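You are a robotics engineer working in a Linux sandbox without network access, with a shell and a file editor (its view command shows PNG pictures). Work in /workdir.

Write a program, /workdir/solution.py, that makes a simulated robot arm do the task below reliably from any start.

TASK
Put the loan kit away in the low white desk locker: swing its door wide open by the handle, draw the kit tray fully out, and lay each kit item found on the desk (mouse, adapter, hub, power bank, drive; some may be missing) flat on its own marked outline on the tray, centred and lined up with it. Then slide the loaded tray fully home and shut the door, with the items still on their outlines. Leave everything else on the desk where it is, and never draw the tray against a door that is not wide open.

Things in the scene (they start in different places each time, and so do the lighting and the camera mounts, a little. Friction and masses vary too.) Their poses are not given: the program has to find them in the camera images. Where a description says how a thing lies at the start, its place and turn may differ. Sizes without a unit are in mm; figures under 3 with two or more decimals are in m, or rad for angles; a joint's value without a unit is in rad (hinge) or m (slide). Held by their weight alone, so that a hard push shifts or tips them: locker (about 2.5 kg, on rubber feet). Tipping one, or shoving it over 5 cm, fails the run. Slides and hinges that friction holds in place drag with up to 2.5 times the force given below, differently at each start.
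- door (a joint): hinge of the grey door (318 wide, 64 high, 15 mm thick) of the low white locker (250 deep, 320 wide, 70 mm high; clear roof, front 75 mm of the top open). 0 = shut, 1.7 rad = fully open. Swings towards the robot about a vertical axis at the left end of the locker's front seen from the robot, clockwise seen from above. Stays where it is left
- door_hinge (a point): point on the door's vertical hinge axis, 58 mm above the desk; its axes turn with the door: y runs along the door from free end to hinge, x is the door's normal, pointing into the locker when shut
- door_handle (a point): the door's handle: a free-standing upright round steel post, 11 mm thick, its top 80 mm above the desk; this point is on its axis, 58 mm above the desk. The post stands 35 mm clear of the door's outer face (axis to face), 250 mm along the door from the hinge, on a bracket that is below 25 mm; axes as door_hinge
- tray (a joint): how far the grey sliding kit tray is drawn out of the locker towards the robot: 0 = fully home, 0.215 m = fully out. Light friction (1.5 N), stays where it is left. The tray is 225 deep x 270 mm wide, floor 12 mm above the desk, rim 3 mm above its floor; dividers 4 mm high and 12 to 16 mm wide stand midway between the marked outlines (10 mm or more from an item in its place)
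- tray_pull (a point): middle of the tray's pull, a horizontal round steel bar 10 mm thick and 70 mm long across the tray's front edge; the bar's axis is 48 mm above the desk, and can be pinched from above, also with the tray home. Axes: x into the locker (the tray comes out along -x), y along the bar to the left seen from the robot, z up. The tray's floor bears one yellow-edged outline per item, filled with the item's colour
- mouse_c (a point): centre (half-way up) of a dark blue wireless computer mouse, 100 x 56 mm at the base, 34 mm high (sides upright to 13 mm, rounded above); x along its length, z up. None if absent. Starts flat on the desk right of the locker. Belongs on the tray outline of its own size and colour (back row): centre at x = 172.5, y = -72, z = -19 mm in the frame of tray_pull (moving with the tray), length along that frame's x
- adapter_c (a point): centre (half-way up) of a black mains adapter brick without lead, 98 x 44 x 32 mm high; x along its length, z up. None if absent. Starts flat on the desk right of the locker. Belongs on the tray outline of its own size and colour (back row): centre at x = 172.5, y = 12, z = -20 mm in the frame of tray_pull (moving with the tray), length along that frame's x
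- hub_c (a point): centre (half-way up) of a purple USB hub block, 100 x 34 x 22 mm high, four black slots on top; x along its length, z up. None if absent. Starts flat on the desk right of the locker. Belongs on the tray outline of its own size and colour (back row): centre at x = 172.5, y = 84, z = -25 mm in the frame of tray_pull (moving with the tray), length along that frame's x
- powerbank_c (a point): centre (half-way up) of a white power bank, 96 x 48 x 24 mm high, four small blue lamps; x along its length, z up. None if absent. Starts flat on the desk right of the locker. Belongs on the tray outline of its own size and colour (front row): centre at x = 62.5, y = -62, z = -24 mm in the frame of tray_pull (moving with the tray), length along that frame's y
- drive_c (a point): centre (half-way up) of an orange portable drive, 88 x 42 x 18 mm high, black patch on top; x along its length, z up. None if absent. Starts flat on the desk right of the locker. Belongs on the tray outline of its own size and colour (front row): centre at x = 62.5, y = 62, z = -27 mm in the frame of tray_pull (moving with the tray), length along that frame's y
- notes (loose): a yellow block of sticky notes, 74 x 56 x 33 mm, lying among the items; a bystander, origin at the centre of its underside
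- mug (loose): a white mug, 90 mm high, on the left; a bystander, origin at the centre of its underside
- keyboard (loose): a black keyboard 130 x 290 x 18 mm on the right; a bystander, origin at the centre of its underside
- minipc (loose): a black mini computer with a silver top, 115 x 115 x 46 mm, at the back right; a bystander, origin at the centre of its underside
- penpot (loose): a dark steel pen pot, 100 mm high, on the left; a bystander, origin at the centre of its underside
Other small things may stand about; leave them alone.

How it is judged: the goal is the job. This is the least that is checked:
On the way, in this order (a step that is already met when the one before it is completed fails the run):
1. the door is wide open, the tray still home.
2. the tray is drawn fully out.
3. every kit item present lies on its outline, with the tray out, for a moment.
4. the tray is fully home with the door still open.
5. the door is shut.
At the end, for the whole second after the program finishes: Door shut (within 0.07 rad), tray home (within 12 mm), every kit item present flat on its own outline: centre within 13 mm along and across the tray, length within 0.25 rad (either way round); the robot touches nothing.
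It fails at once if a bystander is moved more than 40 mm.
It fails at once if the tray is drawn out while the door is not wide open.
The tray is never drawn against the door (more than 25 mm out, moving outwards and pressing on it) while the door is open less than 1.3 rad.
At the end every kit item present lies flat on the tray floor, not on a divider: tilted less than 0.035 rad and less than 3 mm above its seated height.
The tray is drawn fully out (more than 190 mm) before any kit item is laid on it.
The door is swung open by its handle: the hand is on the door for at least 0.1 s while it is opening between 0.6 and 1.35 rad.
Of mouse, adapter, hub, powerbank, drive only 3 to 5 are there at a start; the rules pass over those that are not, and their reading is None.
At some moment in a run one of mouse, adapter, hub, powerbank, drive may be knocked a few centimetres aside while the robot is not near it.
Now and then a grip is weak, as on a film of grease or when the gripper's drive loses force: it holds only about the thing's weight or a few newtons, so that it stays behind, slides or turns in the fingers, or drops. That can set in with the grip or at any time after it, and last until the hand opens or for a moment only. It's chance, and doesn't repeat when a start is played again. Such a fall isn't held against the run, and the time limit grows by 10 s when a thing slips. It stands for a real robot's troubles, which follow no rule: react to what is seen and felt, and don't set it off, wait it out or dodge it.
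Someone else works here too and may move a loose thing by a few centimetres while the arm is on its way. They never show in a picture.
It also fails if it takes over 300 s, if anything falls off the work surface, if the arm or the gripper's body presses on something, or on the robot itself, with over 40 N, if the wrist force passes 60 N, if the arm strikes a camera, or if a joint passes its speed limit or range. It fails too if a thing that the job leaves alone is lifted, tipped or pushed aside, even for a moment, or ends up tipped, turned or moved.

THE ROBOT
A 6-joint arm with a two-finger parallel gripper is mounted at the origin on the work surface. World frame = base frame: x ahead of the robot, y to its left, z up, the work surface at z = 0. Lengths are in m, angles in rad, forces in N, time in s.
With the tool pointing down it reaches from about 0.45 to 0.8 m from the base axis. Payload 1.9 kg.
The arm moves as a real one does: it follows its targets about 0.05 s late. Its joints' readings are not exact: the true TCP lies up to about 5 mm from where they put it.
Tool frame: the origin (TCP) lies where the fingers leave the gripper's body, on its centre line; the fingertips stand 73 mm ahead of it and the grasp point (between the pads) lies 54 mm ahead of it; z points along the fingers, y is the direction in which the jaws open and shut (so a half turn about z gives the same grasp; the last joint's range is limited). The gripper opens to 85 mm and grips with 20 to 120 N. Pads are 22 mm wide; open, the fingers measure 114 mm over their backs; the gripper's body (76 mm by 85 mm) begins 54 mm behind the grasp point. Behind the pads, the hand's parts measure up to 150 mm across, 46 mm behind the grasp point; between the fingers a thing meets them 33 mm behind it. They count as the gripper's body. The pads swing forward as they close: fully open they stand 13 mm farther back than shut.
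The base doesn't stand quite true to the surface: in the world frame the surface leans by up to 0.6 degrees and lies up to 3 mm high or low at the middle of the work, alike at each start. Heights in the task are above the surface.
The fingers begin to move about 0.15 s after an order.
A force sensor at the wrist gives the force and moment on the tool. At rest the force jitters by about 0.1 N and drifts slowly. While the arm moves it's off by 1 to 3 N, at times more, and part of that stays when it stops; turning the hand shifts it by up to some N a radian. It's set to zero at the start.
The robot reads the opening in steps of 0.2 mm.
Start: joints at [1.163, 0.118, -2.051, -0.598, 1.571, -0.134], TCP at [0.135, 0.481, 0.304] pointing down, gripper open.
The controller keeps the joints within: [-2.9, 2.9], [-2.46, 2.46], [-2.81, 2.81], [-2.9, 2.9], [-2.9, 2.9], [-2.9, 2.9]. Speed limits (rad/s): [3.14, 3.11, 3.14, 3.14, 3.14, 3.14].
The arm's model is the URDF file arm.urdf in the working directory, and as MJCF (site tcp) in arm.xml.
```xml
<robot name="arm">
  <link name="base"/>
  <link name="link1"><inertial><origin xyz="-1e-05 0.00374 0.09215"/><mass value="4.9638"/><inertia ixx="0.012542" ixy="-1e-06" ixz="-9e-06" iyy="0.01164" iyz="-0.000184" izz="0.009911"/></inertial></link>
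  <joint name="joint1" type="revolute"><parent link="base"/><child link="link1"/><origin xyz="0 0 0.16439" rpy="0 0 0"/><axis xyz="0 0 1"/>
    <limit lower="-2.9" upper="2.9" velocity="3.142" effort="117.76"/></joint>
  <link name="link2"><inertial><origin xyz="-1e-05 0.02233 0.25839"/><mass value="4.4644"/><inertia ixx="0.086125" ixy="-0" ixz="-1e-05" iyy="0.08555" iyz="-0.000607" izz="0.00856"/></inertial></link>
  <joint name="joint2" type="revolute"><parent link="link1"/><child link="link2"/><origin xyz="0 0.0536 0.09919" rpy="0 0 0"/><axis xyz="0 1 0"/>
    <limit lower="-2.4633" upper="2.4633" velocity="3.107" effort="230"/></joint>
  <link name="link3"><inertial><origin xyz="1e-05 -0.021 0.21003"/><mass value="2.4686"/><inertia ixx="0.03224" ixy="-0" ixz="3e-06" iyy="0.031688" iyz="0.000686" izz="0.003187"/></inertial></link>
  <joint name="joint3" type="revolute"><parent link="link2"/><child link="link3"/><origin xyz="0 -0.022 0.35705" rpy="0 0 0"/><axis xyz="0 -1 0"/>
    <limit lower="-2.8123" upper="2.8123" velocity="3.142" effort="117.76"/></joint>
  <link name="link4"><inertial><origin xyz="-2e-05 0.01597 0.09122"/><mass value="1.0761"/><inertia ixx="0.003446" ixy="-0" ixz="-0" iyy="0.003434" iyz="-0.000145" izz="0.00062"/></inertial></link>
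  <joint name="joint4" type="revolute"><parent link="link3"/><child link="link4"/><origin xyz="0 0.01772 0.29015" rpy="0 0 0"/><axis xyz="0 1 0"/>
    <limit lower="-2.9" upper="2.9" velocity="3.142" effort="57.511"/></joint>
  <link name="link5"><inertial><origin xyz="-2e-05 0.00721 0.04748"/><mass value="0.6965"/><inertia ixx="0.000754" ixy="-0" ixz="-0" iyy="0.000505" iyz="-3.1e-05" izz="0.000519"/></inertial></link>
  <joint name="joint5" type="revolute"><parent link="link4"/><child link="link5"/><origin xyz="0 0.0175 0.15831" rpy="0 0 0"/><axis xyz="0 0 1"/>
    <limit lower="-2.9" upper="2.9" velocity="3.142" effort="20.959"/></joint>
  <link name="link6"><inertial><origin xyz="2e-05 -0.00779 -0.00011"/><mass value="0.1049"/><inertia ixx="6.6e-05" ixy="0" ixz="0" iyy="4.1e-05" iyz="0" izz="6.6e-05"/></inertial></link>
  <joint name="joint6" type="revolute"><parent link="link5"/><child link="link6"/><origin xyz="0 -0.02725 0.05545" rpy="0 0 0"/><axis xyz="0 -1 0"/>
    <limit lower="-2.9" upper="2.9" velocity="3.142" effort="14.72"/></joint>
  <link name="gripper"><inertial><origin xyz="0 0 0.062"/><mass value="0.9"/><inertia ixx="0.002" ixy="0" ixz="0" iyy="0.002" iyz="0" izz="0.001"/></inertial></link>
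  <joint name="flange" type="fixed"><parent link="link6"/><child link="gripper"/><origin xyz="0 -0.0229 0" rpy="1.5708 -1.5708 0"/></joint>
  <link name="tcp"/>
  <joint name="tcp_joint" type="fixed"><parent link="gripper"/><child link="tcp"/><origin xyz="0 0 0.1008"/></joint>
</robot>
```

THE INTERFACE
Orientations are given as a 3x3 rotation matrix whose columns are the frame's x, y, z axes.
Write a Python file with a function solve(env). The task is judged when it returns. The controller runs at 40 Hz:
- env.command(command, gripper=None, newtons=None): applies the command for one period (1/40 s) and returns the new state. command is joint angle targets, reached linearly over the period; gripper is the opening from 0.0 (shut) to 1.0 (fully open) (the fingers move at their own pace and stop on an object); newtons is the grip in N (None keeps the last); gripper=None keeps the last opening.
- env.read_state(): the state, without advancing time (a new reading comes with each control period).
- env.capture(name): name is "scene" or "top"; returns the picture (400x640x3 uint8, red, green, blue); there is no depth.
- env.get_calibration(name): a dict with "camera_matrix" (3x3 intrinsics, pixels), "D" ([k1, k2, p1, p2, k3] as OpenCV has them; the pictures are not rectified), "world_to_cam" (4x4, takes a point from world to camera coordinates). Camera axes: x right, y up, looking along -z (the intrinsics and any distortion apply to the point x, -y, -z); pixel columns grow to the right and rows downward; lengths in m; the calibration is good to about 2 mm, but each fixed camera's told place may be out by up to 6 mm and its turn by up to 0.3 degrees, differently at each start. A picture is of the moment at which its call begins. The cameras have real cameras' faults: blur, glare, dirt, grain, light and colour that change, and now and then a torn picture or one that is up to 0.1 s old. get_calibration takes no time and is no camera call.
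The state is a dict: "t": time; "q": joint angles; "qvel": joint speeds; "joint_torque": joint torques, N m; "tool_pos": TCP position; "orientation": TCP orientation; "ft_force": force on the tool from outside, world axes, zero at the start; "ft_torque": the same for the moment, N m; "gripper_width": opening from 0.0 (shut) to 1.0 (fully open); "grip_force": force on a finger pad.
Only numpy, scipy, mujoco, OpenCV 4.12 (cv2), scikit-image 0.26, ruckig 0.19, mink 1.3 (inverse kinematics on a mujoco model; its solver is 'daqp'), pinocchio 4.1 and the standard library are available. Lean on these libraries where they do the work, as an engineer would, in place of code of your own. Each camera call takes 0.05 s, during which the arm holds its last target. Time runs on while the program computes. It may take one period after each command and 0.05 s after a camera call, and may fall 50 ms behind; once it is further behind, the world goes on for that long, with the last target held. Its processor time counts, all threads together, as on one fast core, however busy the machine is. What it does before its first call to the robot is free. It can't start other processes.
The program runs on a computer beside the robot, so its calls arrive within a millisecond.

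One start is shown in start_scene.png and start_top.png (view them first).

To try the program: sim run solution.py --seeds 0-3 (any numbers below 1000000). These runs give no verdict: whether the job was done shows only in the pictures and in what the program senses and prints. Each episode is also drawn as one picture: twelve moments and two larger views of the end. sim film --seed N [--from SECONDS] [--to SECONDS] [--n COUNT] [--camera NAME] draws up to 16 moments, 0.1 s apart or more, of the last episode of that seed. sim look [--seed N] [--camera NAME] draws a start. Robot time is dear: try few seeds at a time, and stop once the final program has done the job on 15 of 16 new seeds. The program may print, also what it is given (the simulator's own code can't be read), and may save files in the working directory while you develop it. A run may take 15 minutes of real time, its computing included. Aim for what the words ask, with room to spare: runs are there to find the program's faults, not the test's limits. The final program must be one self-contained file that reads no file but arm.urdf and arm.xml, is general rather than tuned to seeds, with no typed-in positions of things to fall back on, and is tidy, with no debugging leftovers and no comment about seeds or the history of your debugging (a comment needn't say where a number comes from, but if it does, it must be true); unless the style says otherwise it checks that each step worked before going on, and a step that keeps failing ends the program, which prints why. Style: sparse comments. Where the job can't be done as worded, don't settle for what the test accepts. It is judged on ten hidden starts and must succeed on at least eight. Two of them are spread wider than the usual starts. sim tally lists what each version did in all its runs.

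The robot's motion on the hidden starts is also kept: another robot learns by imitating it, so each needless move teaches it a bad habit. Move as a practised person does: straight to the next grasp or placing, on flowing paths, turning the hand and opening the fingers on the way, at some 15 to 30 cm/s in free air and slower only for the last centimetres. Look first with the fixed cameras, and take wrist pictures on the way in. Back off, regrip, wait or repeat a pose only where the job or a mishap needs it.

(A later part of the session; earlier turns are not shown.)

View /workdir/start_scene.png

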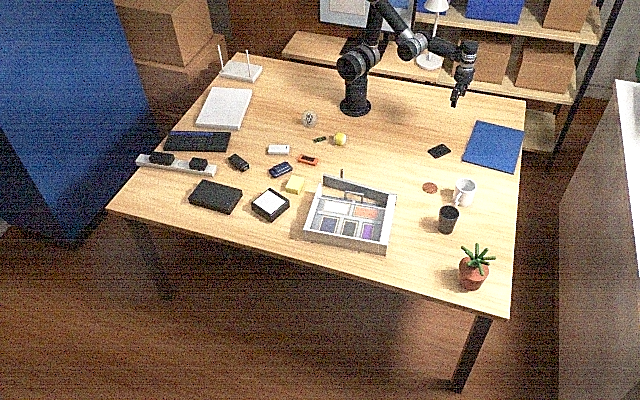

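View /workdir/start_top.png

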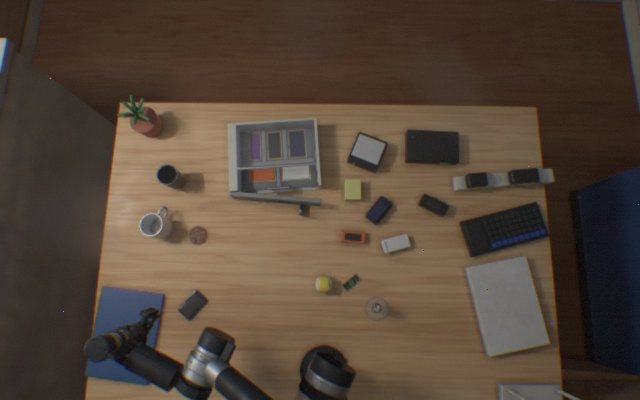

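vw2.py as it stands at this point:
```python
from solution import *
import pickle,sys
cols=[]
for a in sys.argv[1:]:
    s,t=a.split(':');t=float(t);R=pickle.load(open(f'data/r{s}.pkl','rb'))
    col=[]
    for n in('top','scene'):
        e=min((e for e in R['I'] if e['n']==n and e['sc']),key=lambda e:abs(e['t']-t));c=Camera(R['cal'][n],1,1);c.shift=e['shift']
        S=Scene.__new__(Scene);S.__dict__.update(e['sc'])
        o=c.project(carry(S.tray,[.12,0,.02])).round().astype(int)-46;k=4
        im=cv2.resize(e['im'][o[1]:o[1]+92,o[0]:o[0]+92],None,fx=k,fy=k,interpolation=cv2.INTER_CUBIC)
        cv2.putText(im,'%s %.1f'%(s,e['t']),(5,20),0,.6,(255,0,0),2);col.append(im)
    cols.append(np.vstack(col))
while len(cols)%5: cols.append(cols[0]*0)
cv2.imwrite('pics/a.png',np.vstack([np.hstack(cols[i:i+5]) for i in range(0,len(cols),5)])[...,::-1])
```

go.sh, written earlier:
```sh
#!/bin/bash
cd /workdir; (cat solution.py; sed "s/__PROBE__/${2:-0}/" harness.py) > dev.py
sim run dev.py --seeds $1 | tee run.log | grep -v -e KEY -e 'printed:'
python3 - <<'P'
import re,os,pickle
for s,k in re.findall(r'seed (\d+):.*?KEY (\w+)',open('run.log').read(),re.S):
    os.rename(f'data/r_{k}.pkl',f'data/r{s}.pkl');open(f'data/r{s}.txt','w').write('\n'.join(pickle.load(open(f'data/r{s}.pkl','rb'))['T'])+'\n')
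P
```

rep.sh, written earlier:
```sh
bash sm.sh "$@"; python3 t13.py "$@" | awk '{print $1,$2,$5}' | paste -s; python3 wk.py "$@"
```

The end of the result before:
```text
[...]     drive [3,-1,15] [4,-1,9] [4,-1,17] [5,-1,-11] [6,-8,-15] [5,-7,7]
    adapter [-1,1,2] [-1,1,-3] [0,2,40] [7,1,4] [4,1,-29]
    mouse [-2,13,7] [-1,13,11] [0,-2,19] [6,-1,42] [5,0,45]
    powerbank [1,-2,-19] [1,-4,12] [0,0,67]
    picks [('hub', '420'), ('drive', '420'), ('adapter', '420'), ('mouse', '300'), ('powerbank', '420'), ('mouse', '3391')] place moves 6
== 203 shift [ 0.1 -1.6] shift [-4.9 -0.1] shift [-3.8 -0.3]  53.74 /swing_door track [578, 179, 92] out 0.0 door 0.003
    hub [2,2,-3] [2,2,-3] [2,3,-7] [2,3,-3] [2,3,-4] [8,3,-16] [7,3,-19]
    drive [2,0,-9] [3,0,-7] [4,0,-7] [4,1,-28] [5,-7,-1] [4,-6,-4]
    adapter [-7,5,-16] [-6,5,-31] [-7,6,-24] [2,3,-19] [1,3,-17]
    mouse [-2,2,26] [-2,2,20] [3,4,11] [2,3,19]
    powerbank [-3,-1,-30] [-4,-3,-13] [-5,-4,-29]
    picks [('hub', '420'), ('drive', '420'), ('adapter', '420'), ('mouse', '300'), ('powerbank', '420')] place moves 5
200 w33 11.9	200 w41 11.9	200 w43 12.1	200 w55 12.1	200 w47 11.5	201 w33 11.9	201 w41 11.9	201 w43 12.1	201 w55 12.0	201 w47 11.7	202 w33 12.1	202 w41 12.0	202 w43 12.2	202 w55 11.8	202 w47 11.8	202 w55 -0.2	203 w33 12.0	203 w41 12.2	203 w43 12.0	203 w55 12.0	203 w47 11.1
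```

```bash
cd /workdir && export OPENBLAS_NUM_THREADS=1; ./go.sh 204-207 | grep -v drawn; bash rep.sh 204 205 206 207
```

```text
seed 204: ran (56.21 s, 2.63 s of it while the program computed)
  peaks (forces smoothed over 0.04 s; joint_speed as a share of its limit): {'wrist_N': 25.96, 'joint_speed': 0.59}; upsets: ['mouse knocked at 25.5 s']
    Put away: mouse, adapter, hub, powerbank, drive
seed 205: ran (45.38 s, 2.36 s of it while the program computed)
  peaks (forces smoothed over 0.04 s; joint_speed as a share of its limit): {'wrist_N': 27.21, 'joint_speed': 0.54}; upsets: ['locker was moved 21 mm at 3.3 s', 'hub knocked at 14.4 s']
    Put away: hub, powerbank, drive
seed 206: ran (51.22 s, 2.57 s of it while the program computed)
  peaks (forces smoothed over 0.04 s; joint_speed as a share of its limit): {'wrist_N': 22.09, 'joint_speed': 0.75}; upsets: ['mouse was moved 22 mm at 4.3 s']
    Put away: mouse, hub, powerbank, drive
seed 207: ran (51.87 s, 2.47 s of it while the program computed)
  peaks (forces smoothed over 0.04 s; joint_speed as a share of its limit): {'wrist_N': 20.72, 'joint_speed': 0.59}; upsets: ['locker was moved 16 mm at 2.9 s']
    Put away: adapter, hub, powerbank, drive
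4 run
== 204 shift [-0.6  6.3] shift [-1.1 -0. ] shift [-3.4 -0.3]  53.72 /swing_door track [607, 121, 105] out 0.0 door 0.001
    hub [-1,0,-5] [-1,-1,-8] [0,-1,-13] [-1,0,-5] [-1,-1,-6] [9,4,6] [7,3,21]
    drive [2,0,-2] [3,0,-9] [3,0,-11] [3,1,-34] [4,-7,-1] [3,-5,-2]
    adapter [0,0,3] [0,-1,26] [0,-1,28] [7,0,65] [5,1,66]
    mouse [2,3,31] [2,3,24] [10,5,19] [10,4,29]
    powerbank [4,0,-62] [2,-3,20] [1,-1,-54]
    picks [('hub', '420'), ('drive', '420'), ('adapter', '420'), ('mouse', '300'), ('powerbank', '420')] place moves 5
== 205 shift [-0.1 -2.8] shift [1.2 0.2]  42.90 /swing_door track [533, 131, 173] out 0.0 door 0.000
3.37 /slide_tray/swing_door travel contact [466, 68, 73, 1] dz 23.2 w 45.1
15.62 /pick travel trouble [511, -241, 85, -1224] dz 78.0 w 58.0
15.72  pick hub [[420, 0, 0, 7, 58]] False w 58.0
    hub [-5,-3,-4] [-6,-3,-1] [-6,-2,1] [2,-2,-22] [-1,-3,-19]
    drive [1,0,5] [2,1,-20] [2,-6,1] [2,-5,-7]
    powerbank [-3,-1,0] [-4,-5,-1] [-4,-4,-9]
    picks [('hub', '420'), ('hub', '420'), ('drive', '420'), ('powerbank', '420')] place moves 3
== 206 shift [-0.5 -2.3] shift [0.7 0.1]  48.75 /swing_door track [613, 35, 98] out 0.0 door -0.012
    hub [1,-4,0] [2,-3,-3] [2,-4,-5] [2,-4,-3] [5,-4,-11] [4,-5,-15]
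    drive [-2,0,-3] [-2,-1,2] [-2,-1,-14] [-2,-6,-9] [-3,-5,-16]
    mouse [-1,-3,-2] [-1,-3,5] [2,-5,-6] [2,-5,14]
    powerbank [-3,0,39] [-3,-2,5] [-4,-1,-54]
    picks [('drive', '420'), ('hub', '420'), ('drive', '420'), ('mouse', '300'), ('powerbank', '420')] place moves 4
== 207 shift [-0.1  1.6] shift [8.8 0.3] shift [-2.7 -0.3]  49.42 /swing_door track [641, 204, 111] out 0.0 door -0.001
3.23 /slide_tray/swing_door travel trouble [556, 122, 101, 72] dz 50.5 w 44.9
    hub [3,0,-11] [2,-1,-10] [2,-1,-14] [3,-1,-14] [9,-1,-13] [7,-1,-6]
    drive [1,-1,4] [2,-2,3] [1,-1,-13] [2,-8,4] [2,-8,4]
    adapter [7,1,-11] [7,-4,-60] [11,2,-35] [10,1,-23]
    powerbank [-2,1,-8] [-2,-4,-22] [-3,0,-97]
    picks [('hub', '420'), ('drive', '420'), ('adapter', '420'), ('powerbank', '420')] place moves 4
204 w33 12.0	204 w41 11.8	204 w43 12.3	204 w55 12.0	204 w47 11.8	205 w33 12.2	205 w41 12.1	205 w47 11.6	206 w33 12.1	206 w41 11.5	206 w55 11.8	206 w47 12.1	207 w33 12.1	207 w41 12.0	207 w43 12.1	207 w47 12.0
```

```bash
cd /workdir && export OPENBLAS_NUM_THREADS=1; ./go.sh 208-211 | grep -v drawn; bash rep.sh 208 209 210 211
```

```text
seed 208: ran (60.16 s, 3.11 s of it while the program computed)
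  peaks (forces smoothed over 0.04 s; joint_speed as a share of its limit): {'wrist_N': 19.89, 'joint_speed': 0.6}; upsets: ['mouse knocked at 34.5 s']
    Put away: mouse, hub, drive
seed 209: ran (72.32 s, 3.42 s of it while the program computed)
  peaks (forces smoothed over 0.04 s; joint_speed as a share of its limit): {'wrist_N': 24.8, 'joint_speed': 0.6}
    Put away: adapter, hub, powerbank, drive
seed 210: ran (67.48 s, 3.78 s of it while the program computed)
  peaks (forces smoothed over 0.04 s; joint_speed as a share of its limit): {'wrist_N': 26.61, 'joint_speed': 0.58}; upsets: ['mouse was moved 23 mm at 3.1 s', 'adapter knocked at 45.2 s']
    Put away: mouse, adapter, hub, powerbank, drive
seed 211: ran (54.96 s, 2.71 s of it while the program computed)
  peaks (forces smoothed over 0.04 s; joint_speed as a share of its limit): {'wrist_N': 26.94, 'joint_speed': 0.6}; upsets: ['mouse was moved 22 mm at 13.5 s', 'drive knocked at 30.0 s']
    Put away: mouse, hub, powerbank, drive
4 run
== 208 shift [0.  0.4] shift [2.3 0.1] shift [-2.6 -0.3] shift [5.9 0.8]  57.67 /swing_door track [630, 96, 131] out 0.0 door 0.001
    hub [1,-3,-3] [2,-3,-4] [2,-4,4] [7,-3,-23] [7,-3,11] [7,-3,2] [9,-3,-27] [7,-3,-14]
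    drive [-1,0,-2] [-1,-1,-13] [-1,-6,-2] [-1,-5,-3] [-1,-6,-3] [-1,-8,-5] [-2,-6,1]
    mouse [1,-3,36] [-1,-24,-21] [-1,-23,-24] [0,-17,6] [-1,-20,-3] [-1,-1,-25] [1,-3,-38] [-1,-2,-28]
    picks [('hub', '420'), ('drive', '420'), ('mouse', '300'), ('mouse', '300')] place moves 4
== 209 shift [-0.3  8.6] shift [ 2.1 -0. ] shift [-3.1 -0.2] shift [-0.   0.4] shift [4.8 0.1] shift [0.2 0. ]  69.90 /swing_door track [618, 107, 90] out 0.0 door 0.007
    hub [1,0,7] [3,1,-5] [3,1,-10] [3,1,-10] [7,1,-37] [5,1,-21] [7,1,-15] [7,1,-15]
    drive [-1,1,-12] [-1,1,7] [-2,0,-2] [0,-5,-15] [-1,-5,16] [-1,-3,6] [-1,-3,-9]
    adapter [-22,-1,-30] [-12,-1,-20] [5,1,37] [17,0,11] [17,0,17] [8,2,19] [8,2,17]
    powerbank [1,-2,0] [0,-9,28] [2,-27,153] [2,-27,145] [0,-3,-12] [0,-3,-6]
    picks [('hub', '420'), ('drive', '420'), ('adapter', '420'), ('powerbank', '420'), ('adapter', '420')] place moves 5
== 210 shift [-1.5 11.4] shift [2.3 0.1] shift [-3.9 -0.6]  64.93 /swing_door track [603, 207, 158] out 0.0 door -0.007
29.59 /place travel trouble [603, -293, 78, -598] dz 62.3 w 4.3
31.02 /place/find_again travel done [500, -1, 140, -148] dz 0.0 w 55.9
31.37 /place/find_again anywhere adapter 2 [(0.83, 0.78)] [600, -304, 2532]
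31.37 /place find_again adapter [] None w 55.9
49.80 /slide_tray/check_tray near powerbank 2 0 None
50.04 /slide_tray/check_tray anywhere powerbank 2 [(0.71, 0.39)] None
56.24 /slide_tray/check_tray near powerbank 2 0 None
56.47 /slide_tray/check_tray anywhere powerbank 2 [(0.7, 0.39)] None
    hub [-1,2,6] [0,2,4] [0,2,1] [0,3,-1] [0,4,1] [0,4,-4] [2,4,-1] [4,4,-18] [3,3,-11]
    drive [4,0,3] [5,0,-2] [6,0,-2] [6,0,-3] [6,1,-40] [5,0,-41] [7,-4,-6] [6,-5,-1]
    adapter [0,2,-15] [1,2,-2] [4,13,4] [4,13,9] [-4,2,32] [-2,0,-16] [-1,0,-10]
    mouse [1,4,28] [0,2,20] [2,4,8] [4,2,25] [4,2,38]
    powerbank [-2,-1,40] [-3,-3,3]
    picks [('hub', '420'), ('drive', '420'), ('adapter', '420'), ('adapter', '420'), ('mouse', '300'), ('powerbank', '420'), ('adapter', '2238')] place moves 7
== 211 shift [-0.5  5.9] shift [10.2  0.7] shift [-4.5 -0.7]  52.46 /swing_door track [602, 160, 163] out 0.0 door 0.006
    hub [0,-2,15] [-1,-2,20] [1,-1,17] [2,-2,12] [8,0,-17] [7,-2,-10]
    drive [1,0,0] [27,2,11] [27,2,8] [-2,0,-15] [-3,-5,4] [-4,-5,12]
    mouse [0,-2,32] [0,-2,2] [8,-1,50] [7,-1,48]
    powerbank [2,-2,3] [0,-5,20] [-1,4,-46]
    picks [('hub', '420'), ('drive', '420'), ('mouse', '300'), ('powerbank', '420'), ('drive', '420')] place moves 5
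208 w33 12.1	208 w41 11.7	208 w55 12.1	208 w55 -0.1	209 w33 12.0	209 w41 10.1	209 w43 12.1	209 w47 12.1	209 w43 -0.1	210 w33 10.1	210 w41 11.8	210 w43 77.8	210 w43 12.1	210 w55 12.1	210 w47 11.7	210 w43 -0.1	211 w33 12.0	211 w41 11.8	211 w55 18.0	211 w47 11.6	211 w41 0.1
weak 209 21.5 w 41 19.0
weak 210 15.3 w 33 16.0
weak 210 29.1 w 43 0.0
weak 211 28.6 w 55 7.0
```

```bash
cd /workdir && export OPENBLAS_NUM_THREADS=1; grep -E "adapter|powerbank|track" data/r209.txt | cut -c1-130; python3 vw2.py 209:32.8 209:33.2 209:44.8 209:48.5 209:70
```

View /workdir/pics/a.png

```text
0.74  track [622, 106, 61] out 0.0 door 0.024
0.96  discover {'adapter': [585, -318, 2079], 'hub': [399, -270, 418], 'powerbank': [655, -163, 528], 'drive': [474, -116, 2520]}
4.62 /slide_tray/swing_door track [622, 100, 79] out 0.0 door 0.027
7.87 /slide_tray/swing_door track [620, 107, 81] out 0.0 door 1.655
12.57 /slide_tray track [621, 108, 74] out 209.6 door 1.646
12.60  near adapter 2 [(0.78, 0.72)] [585, -310, 2078]
12.60  near powerbank 2 [(0.84, 0.8)] [654, -155, 530]
15.56 /pick track [618, 108, 73] out 209.8 door 1.646
18.78  near adapter 2 [(0.77, 0.7)] [585, -311, 2079]
18.78  near powerbank 2 [(0.84, 0.8)] [654, -155, 528]
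21.39 /pick track [618, 108, 72] out 209.3 door 1.645
24.49  near adapter 2 [(0.79, 0.73)] [585, -311, 2077]
24.49  near powerbank 2 [(0.84, 0.79)] [654, -155, 525]
27.70 /pick track [619, 108, 80] out 211.6 door 1.655
27.81  pick adapter [[420, 0, 0, 7, 68]] True w 43.3
30.81  place adapter [[420, 0, 0, 7, 68]] None w 52.8
30.81  near powerbank 2 [(0.84, 0.79)] [654, -155, 528]
33.27 /pick track [619, 108, 78] out 210.9 door 1.651
33.27 /pick/check_tray near adapter 2 0 slot[-22, -1, -30]
33.57 /pick/check_tray near adapter 2 0 slot[-12, -1, -20]
33.67  pick powerbank [[420, 0, 0, 7, 72]] True w 47.2
36.08  place powerbank [[420, 0, 0, 7, 72]] None w 56.5
38.45 /pick track [617, 107, 77] out 209.2 door 1.643
38.50  pick adapter [[420, 0, -1, 7, 66]] True w 43.5
39.92  place adapter [[420, 0, -1, 7, 66]] None w 53.0
39.92  discover {'adapter': [580, 117, 77], 'hub': [577, 189, 66], 'powerbank': [476, 34, -1494], 'drive': [466, 157, -1488]}
41.95 /slide_tray/check_tray near adapter 2 0 slot[5, 1, 37]
42.07 /slide_tray/check_tray near powerbank 2 0 slot[1, -2, 0]
44.34 /slide_tray track [616, 106, 82] out -3.8 door 1.647
47.25 /swing_door track [614, 106, 91] out 0.0 door 1.663
47.25 /swing_door/check_tray near adapter 2 0 slot[17, 0, 11]
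47.38 /swing_door/check_tray near powerbank 2 0 slot[0, -9, 28]
50.67 /swing_door track [614, 106, 89] out 0.0 door 0.017
50.70 /check_tray near adapter 2 0 slot[17, 0, 17]
50.77 /check_tray near powerbank 2 0 slot[2, -27, 153]
51.07 /check_tray near powerbank 2 0 slot[2, -27, 145]
52.62 /slide_tray/swing_door track [614, 106, 90] out 0.0 door 0.009
55.92 /slide_tray/swing_door track [612, 106, 93] out 0.0 door 1.640
60.48 /slide_tray track [619, 107, 92] out 214.8 door 1.633
60.50 /check_tray near adapter 2 0 slot[8, 2, 19]
60.57 /check_tray near powerbank 2 0 slot[0, -3, -12]
60.63  discover {'adapter': [583, 117, 111], 'hub': [576, 188, 77], 'powerbank': [476, 32, 1651], 'drive': [464, 154, 1668]}
61.51 /slide_tray/check_tray near adapter 2 0 slot[8, 2, 17]
61.63 /slide_tray/check_tray near powerbank 2 0 slot[0, -3, -6]
63.86 /slide_tray track [617, 106, 95] out 0.4 door 1.634
66.77 /swing_door track [616, 106, 93] out 0.0 door 1.636
69.90 /swing_door track [618, 107, 90] out 0.0 door 0.007
```

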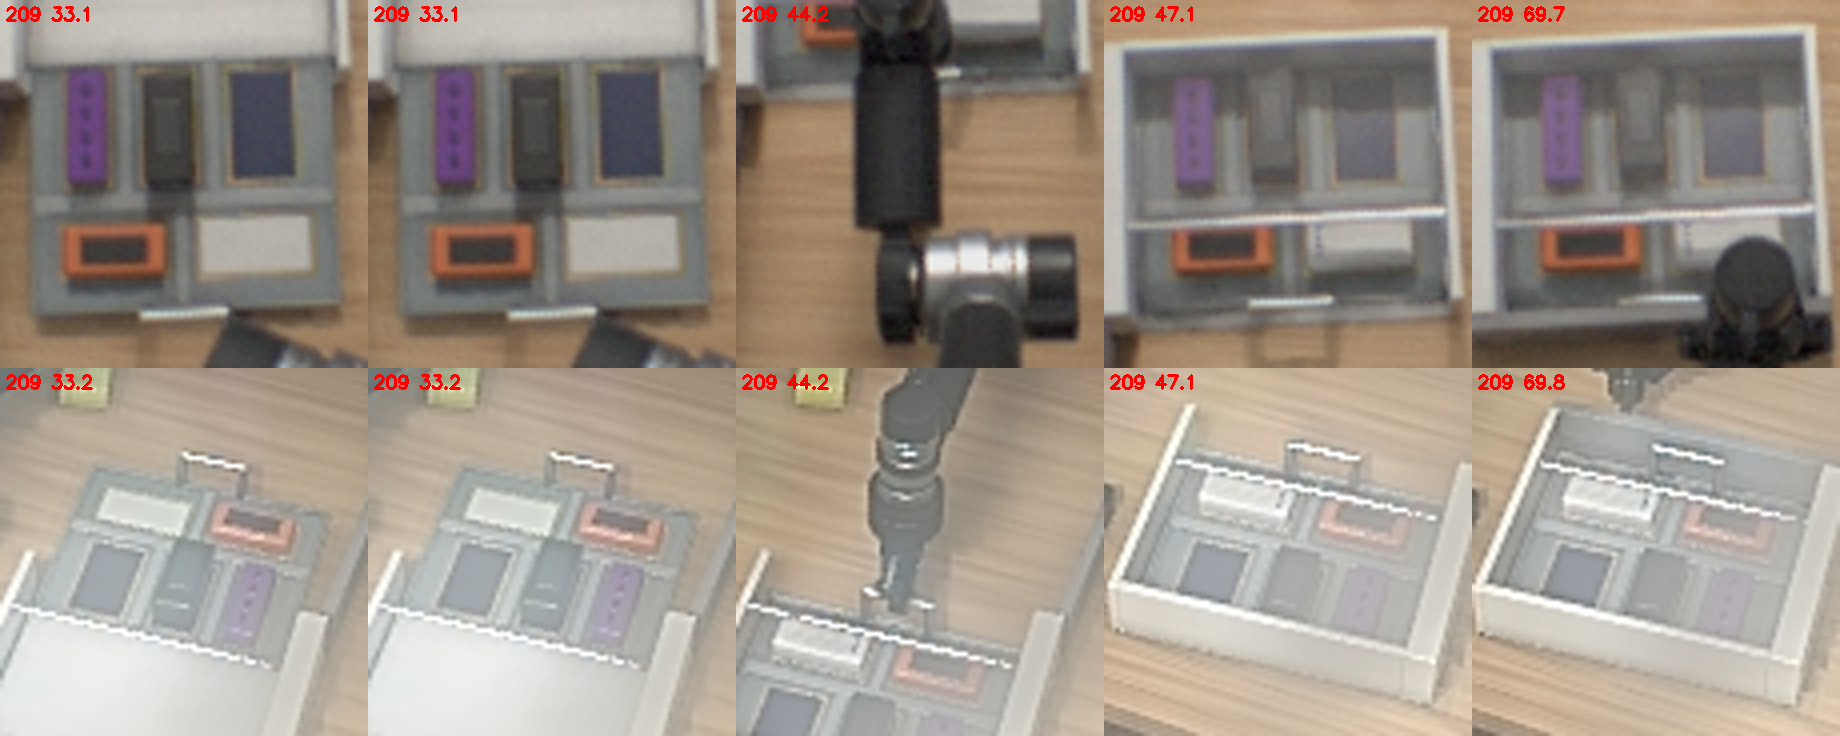

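```bash
cd /workdir && export OPENBLAS_NUM_THREADS=1; ./go.sh 212-215 | grep -v drawn; bash rep.sh 212 213 214 215; md5sum solution.py
```

```text
seed 212: ran (49.14 s, 2.24 s of it while the program computed)
  peaks (forces smoothed over 0.04 s; joint_speed as a share of its limit): {'wrist_N': 29.2, 'joint_speed': 0.6}
    Put away: mouse, adapter, powerbank, drive
seed 213: ran (47.7 s, 2.27 s of it while the program computed)
  peaks (forces smoothed over 0.04 s; joint_speed as a share of its limit): {'wrist_N': 18.01, 'joint_speed': 0.59}
    Put away: adapter, hub, drive
seed 214: ran (59.43 s, 2.88 s of it while the program computed)
  peaks (forces smoothed over 0.04 s; joint_speed as a share of its limit): {'wrist_N': 24.55, 'joint_speed': 0.6}; upsets: ['mouse was moved 24 mm at 13.4 s', 'drive knocked at 26.5 s']
    Put away: mouse, adapter, hub, powerbank, drive
seed 215: ran (43.28 s, 2.1 s of it while the program computed)
  peaks (forces smoothed over 0.04 s; joint_speed as a share of its limit): {'wrist_N': 24.8, 'joint_speed': 0.61}; upsets: ['mouse was moved 25 mm at 13.9 s']
    Put away: mouse, adapter, hub
4 run
== 212 shift [-0.3  2.5] shift [0.5 0. ] shift [-1.8 -0.3]  46.67 /swing_door track [571, 175, 172] out 0.0 door 0.002
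    drive [-1,0,-2] [-2,0,0] [-1,0,-4] [-2,0,-6] [-2,-7,10] [-2,-5,3]
    adapter [4,-1,12] [4,-2,-2] [4,-1,1] [10,-2,-16] [7,-6,-52]
    mouse [2,-1,26] [2,-1,21] [11,-2,39] [9,-4,39]
    powerbank [0,0,-1] [-1,-7,4] [-2,-7,8]
    picks [('drive', '420'), ('adapter', '420'), ('mouse', '300'), ('powerbank', '420')] place moves 4
== 213 shift [-0.2 -1.3] shift [1.4 0.2]  45.25 /swing_door track [604, 67, 163] out 0.0 door 0.000
27.51 /place travel trouble [533, -376, 78, -420] dz 62.3 w 4.6
28.88 /place/find_again travel done [493, -81, 140, 30] dz 0.0 w 55.9
29.18 /place/find_again anywhere adapter 2 [(0.75, 0.71)] [532, -387, 2701]
29.18 /place find_again adapter [] None w 55.9
    hub [-1,-1,11] [-1,-1,9] [-1,-1,8] [0,-1,15] [9,-1,-4] [6,-2,12]
    drive [0,0,9] [-1,0,10] [-1,0,5] [0,-7,-7] [0,-6,17]
    adapter [-4,-1,18] [9,-2,-17] [-1,-4,39]
    picks [('hub', '420'), ('drive', '420'), ('adapter', '420'), ('adapter', '420')] place moves 4
== 214 shift [0.1 3. ] shift [ 2.4 -0. ] shift [-1.6 -0.1]  56.89 /swing_door track [610, 97, 88] out 0.0 door -0.002
    hub [2,-1,-21] [4,-1,-21] [3,-1,-22] [3,-1,-22] [3,-1,-20] [7,-2,-21] [6,-4,-20]
    drive [5,28,38] [5,28,38] [-1,0,5] [-1,0,5] [0,0,-12] [-1,-7,19] [-2,-6,6]
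    adapter [2,1,19] [2,1,28] [2,1,31] [9,0,28] [7,-3,46]
    mouse [1,-1,-10] [1,-1,-13] [8,0,0] [8,0,6]
    powerbank [-3,-1,15] [-3,-3,37] [-5,-2,-12]
    picks [('hub', '420'), ('drive', '420'), ('adapter', '420'), ('drive', '420'), ('mouse', '300'), ('powerbank', '420')] place moves 6
== 215 shift [ 0.2 -3. ] shift [-0.8 -0.1] shift [-1.9 -0.3]  40.80 /swing_door track [621, 112, 167] out 0.0 door 0.021
    hub [0,-2,-10] [0,-2,-8] [1,-2,-1] [6,0,-24] [4,-1,-18]
    adapter [-2,-2,-10] [-1,-3,-12] [3,-6,-72] [1,-6,-74]
    mouse [5,-1,30] [10,-2,13] [9,-2,29]
    picks [('hub', '420'), ('adapter', '1102'), ('mouse', '300')] place moves 3
212 w41 11.8	212 w43 12.0	212 w55 12.1	212 w47 11.9	213 w33 12.0	213 w41 11.9	213 w43 77.9	213 w43 12.0	214 w33 12.0	214 w41 11.8	214 w44 11.2	214 w41 0.3	214 w55 9.5	214 w47 11.4	215 w33 12.0	215 w43 12.1	215 w55 11.6
weak 213 27.0 w 43 0.0
weak 214 37.6 w 55 16.0
ab3dc1c218998a61f4fe586d61acbf6d  solution.py
```

```bash
cd /workdir && python3 - <<'E'
import cv2,glob,numpy as np
o=[]
for s in range(200,216):
    im=cv2.imread(sorted(glob.glob(f'pics/film_*_{s}.png'))[-1])
    c=cv2.resize(im[795:1015,185:485],None,fx=1.6,fy=1.6,interpolation=cv2.INTER_CUBIC);cv2.putText(c,str(s),(5,340),0,.7,(0,0,255),2)
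    d=cv2.resize(im[895:1005,835:985],None,fx=3.2,fy=3.2,interpolation=cv2.INTER_CUBIC);cv2.putText(d,str(s),(5,340),0,.7,(0,0,255),2);o.append((c,d))
for k,n in enumerate('ab'): cv2.imwrite(f'pics/{n}.png',np.vstack([np.hstack([x[k] for x in o[i:i+4]]) for i in range(0,16,4)]))
E
sim run solution.py --seeds 216; sim tally | tail -12
```

View /workdir/pics/a.png

View /workdir/pics/b.png

```text
seed 216: ran (53.79 s, 1.29 s of it while the program computed)
  peaks (forces smoothed over 0.04 s; joint_speed as a share of its limit): {'wrist_N': 28.88, 'joint_speed': 0.76}; upsets: ['locker was moved 17 mm at 10.7 s', 'drive knocked at 19.5 s']
  printed:
    Put away: adapter, powerbank, drive
seed 216 drawn, picture: /workdir/pics/film_83_216.png
1 run
version 6, dev.py: 3 runs, on seeds 5-7; peak wrist force 64 N, highest fall 0 mm, largest shift of a thing to be left alone 0 mm
version 7, dev.py: 4 runs, on seeds 2-4,6; peak wrist force 32 N, highest fall 6 mm, largest shift of a thing to be left alone 0 mm
version 8, dev.py: 6 runs, on seeds 8-13; peak wrist force 42 N, highest fall 0 mm, largest shift of a thing to be left alone 0 mm
version 9, dev.py: 2 runs, on seeds 10,13; peak wrist force 24 N, highest fall 0 mm, largest shift of a thing to be left alone 0 mm
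version 10, dev.py: 4 runs, on seeds 100-103; peak wrist force 24 N, highest fall 0 mm, largest shift of a thing to be left alone 0 mm
version 11, dev.py: 4 runs, on seeds 104-107; peak wrist force 26 N, highest fall 0 mm, largest shift of a thing to be left alone 0 mm
version 12, dev.py: 4 runs, on seeds 108-111; peak wrist force 32 N, highest fall 0 mm, largest shift of a thing to be left alone 3 mm
version 13, dev.py: 4 runs, on seeds 8,13,109-110; peak wrist force 28 N, highest fall 0 mm, largest shift of a thing to be left alone 0 mm
version 14, dev.py: 4 runs, on seeds 112-115; peak wrist force 30 N, highest fall 0 mm, largest shift of a thing to be left alone 0 mm
version 15, dev.py: 2 runs, on seeds 112-113; peak wrist force 23 N, highest fall 9 mm, largest shift of a thing to be left alone 0 mm
version 16, dev.py: 16 runs, on seeds 200-215; peak wrist force 29 N, highest fall 1 mm, largest shift of a thing to be left alone 0 mm
version 17, solution.py as it stands: 1 runs, on seeds 216; peak wrist force 29 N, highest fall 0 mm, largest shift of a thing to be left alone 0 mm
```

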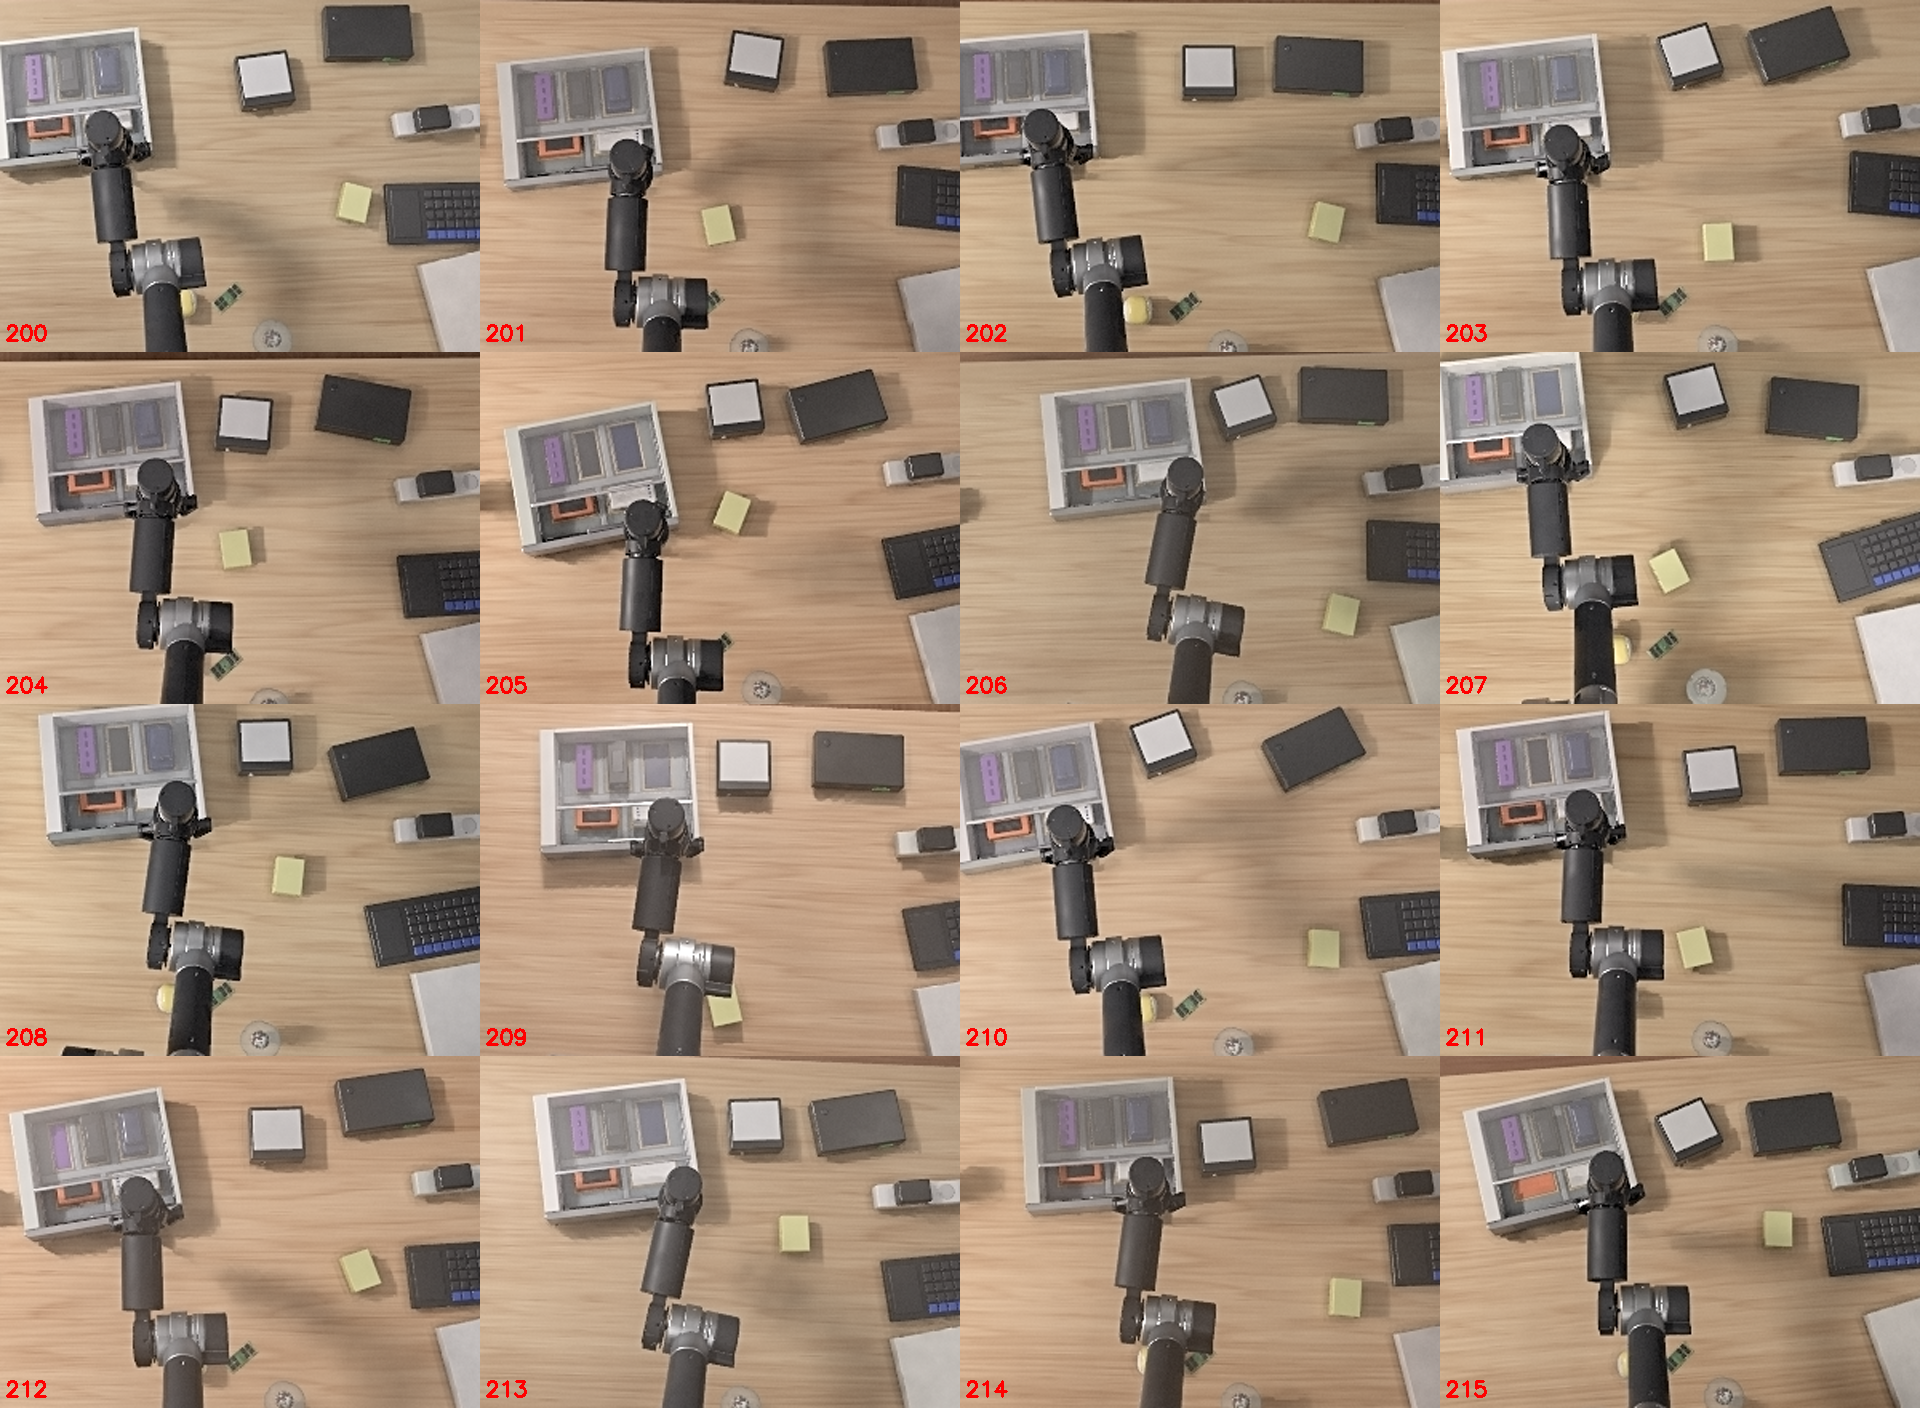

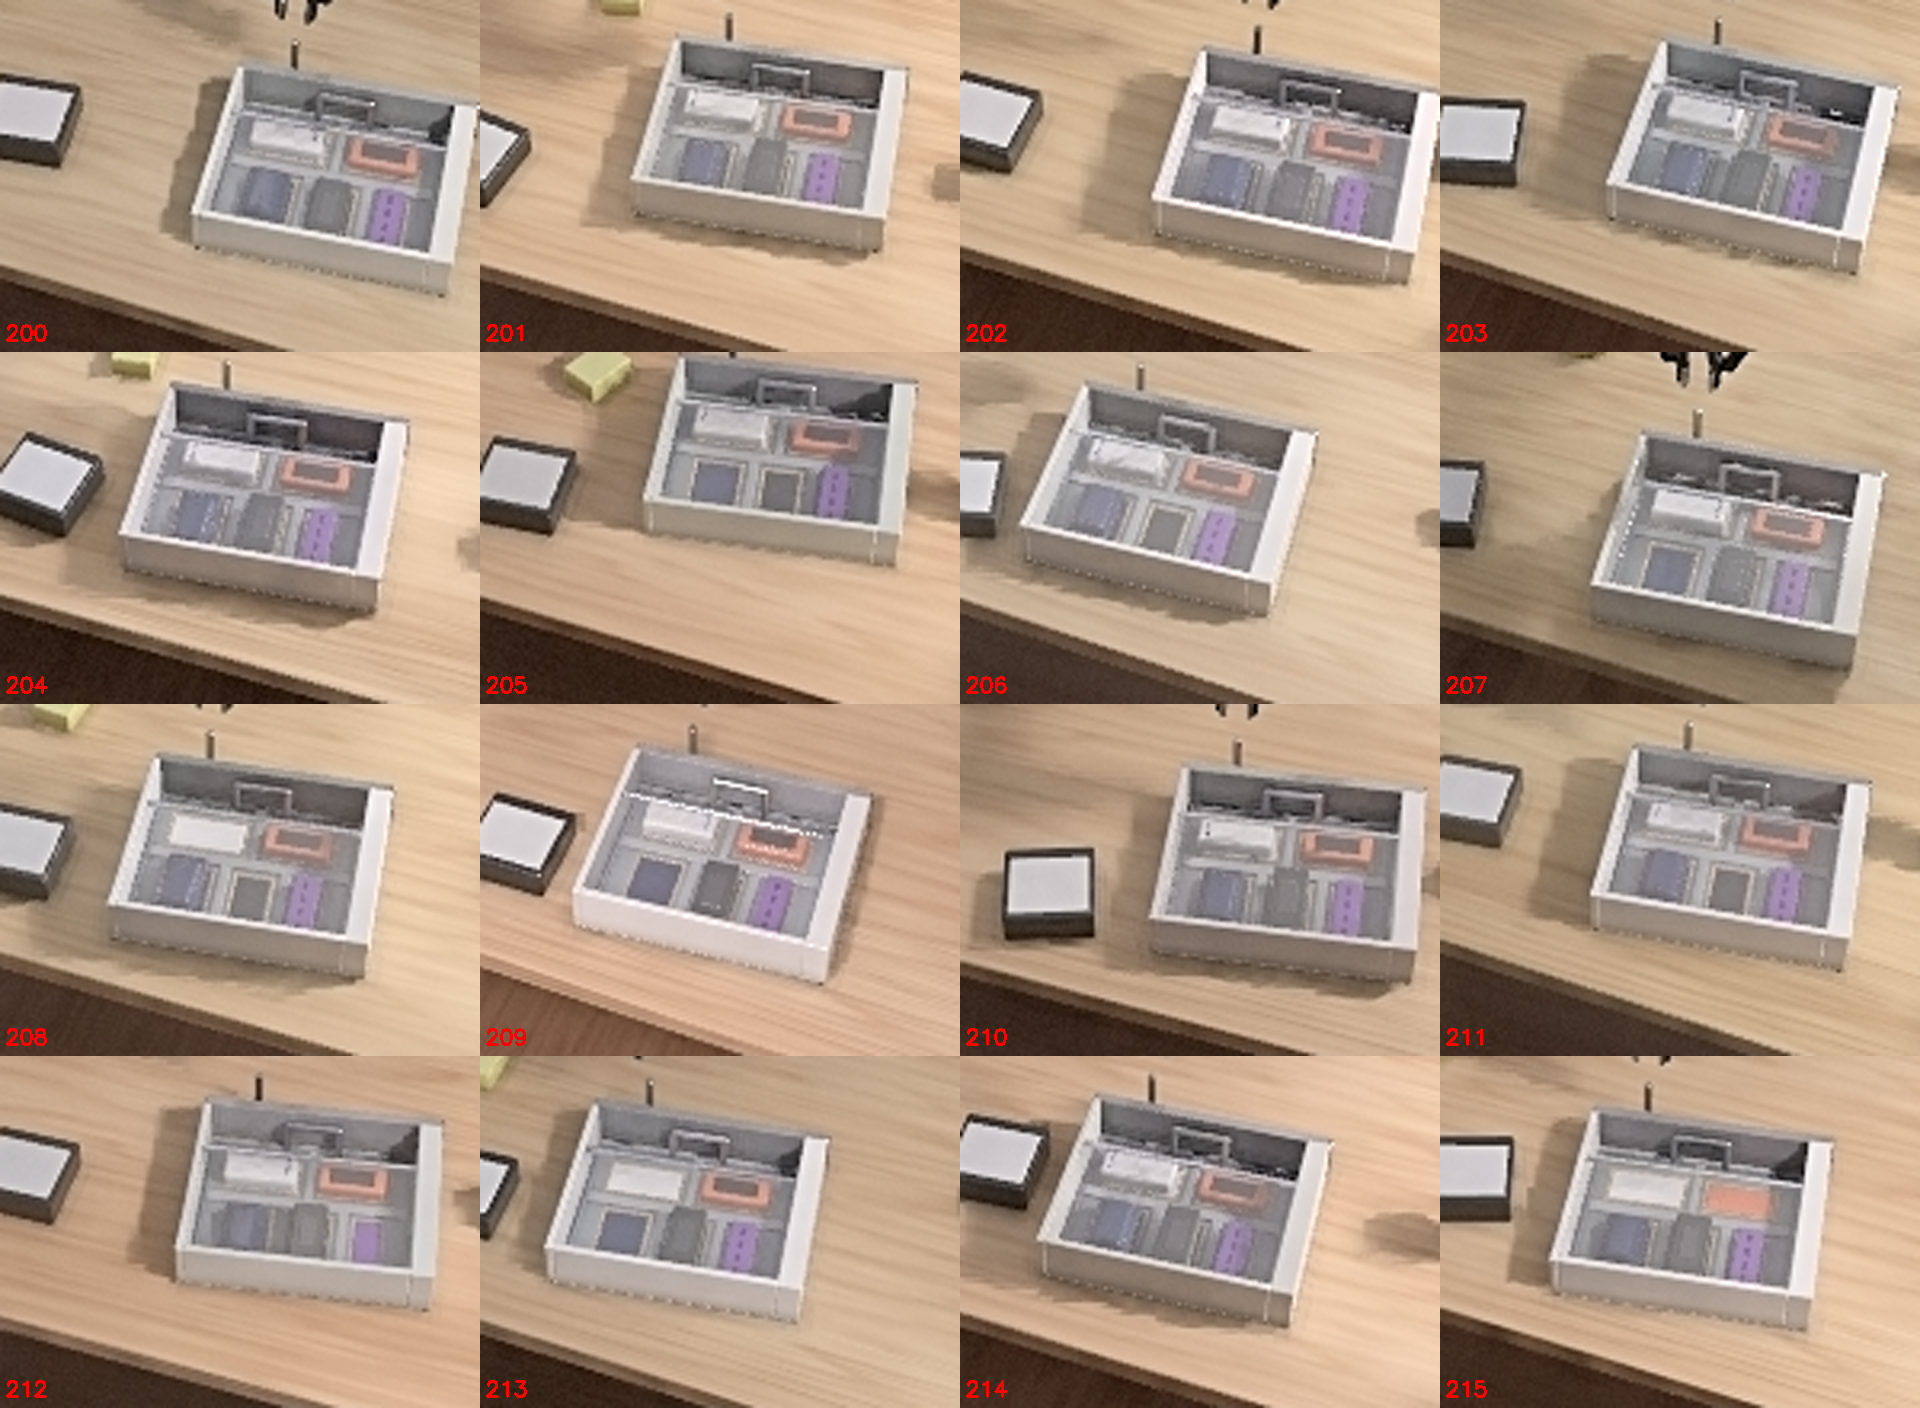

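View /workdir/pics/film_83_216.png

```bash
cd /workdir && grep -n -E "#|print\(|open\(|seed" solution.py | cut -c1-150; wc -l solution.py; python3 - <<'E'
import re
s=open('solution.py').read()
print([n for n in set(re.findall(r'def (\w+)',s)+re.findall(r'^([A-Z_]+)\b',s,re.M)) if len(re.findall(r'\b'+n+r'\b',s))<2])
E
```

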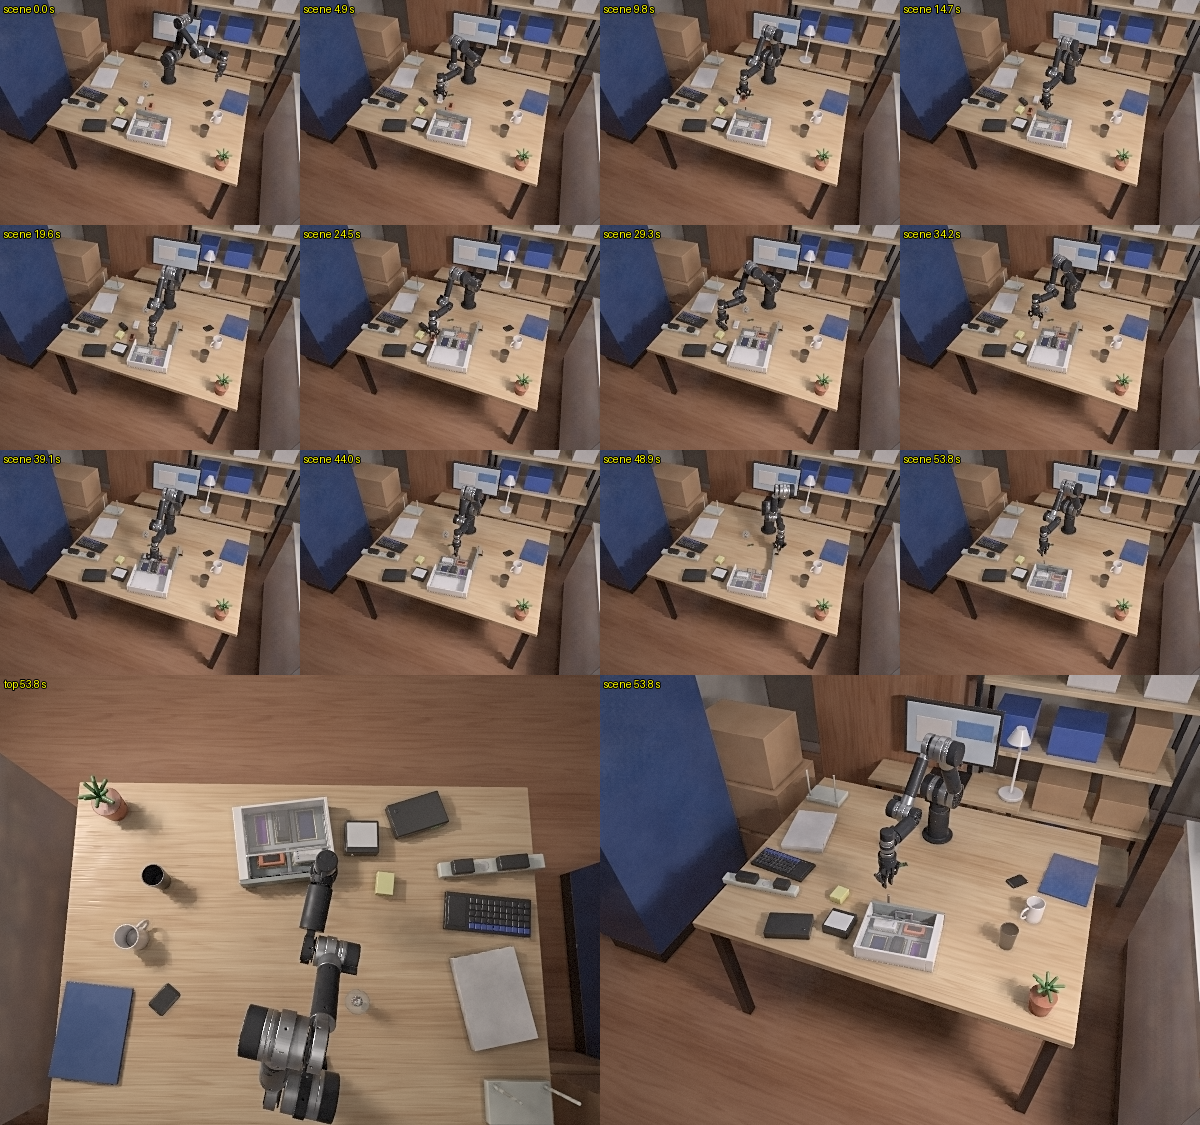

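```text
14:DESK_PLANE = np.array([0.0025, 0.007, -0.0023])  # desk height = this @ (x, y, 1), as measured by touch
16:# Planar poses are (x, y, yaw). Slots are in the pull's frame and tints in the channels of View.image.
26:# The locker's frame is that of the pull with the tray home.
79:# Shapes are lists of convex solids, each of one colour, painted in order.
137:        self.shift = np.zeros(3)  # where this camera puts a point, less where the arm does
278:        desk[0] = min(desk[0], -27)  # an overexposed desk loses its hue
356:        self.slant = np.zeros(2)  # how far shadows fall per unit of height
422:            cargo.setdefault(name, np.array([x, -0.15, yaw]))  # what the tray runs into ends up beside it
466:        # Inside the locker things look deeper than they lie, and the black adapter blends with the shade.
579:            shape = item_shape(name, params, z, params[3:] - 0.004)  # blur makes things look smaller
629:# Hand poses are (x, y, z, yaw): z is the height of the shut fingertips, and the jaws move across the yaw direction.
633:GIVE = 0.0013  # m/s per newton
668:        self.tare, self.tare_torque = np.zeros((2, 3))  # the readings while the hand last moved freely
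692:        # Too near the base to stand upright, the hand leans its fingers inwards, about the jaws' axis if it can.
769:            if loose:  # the load may have slid down in the fingers and touch early
835:FIT_OFFSET = np.array([0.0022, 0.0016, 0])  # the mean error of an item's fitted place on the desk
836:LOADING_ORDER = ("hub", "drive", "adapter", "mouse", "powerbank")  # far side first: nothing is carried over an item
869:        self.sighted = dict.fromkeys(KIT, self.views[1])  # the side view in which each item was last found
878:                self.trust_inside = False  # the view into the locker raised a false alarm
883:                print("Put away:", ", ".join(self.scene.items))
895:            picture = np.clip(a, np.minimum(*more), np.maximum(*more)) if more else a  # median of three
959:            # A finger that points at the door has little room behind the post.
988:                # The cameras are out. Fingers that close beside the post nudge it away from themselves.
1001:            # At home the tray can only give way outwards, so the hand errs on that side.
1150:        aim = compose(slot, np.array([-0.0025 * np.cos(kind.slot[2]), 0, 0]))  # the back row has the rim close behind
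1156:        # A touch-down a few millimetres high means that one end has caught the rim or a divider, if it has one near.
1210:        print("Stopped:", failure)
1210 solution.py
[]
```

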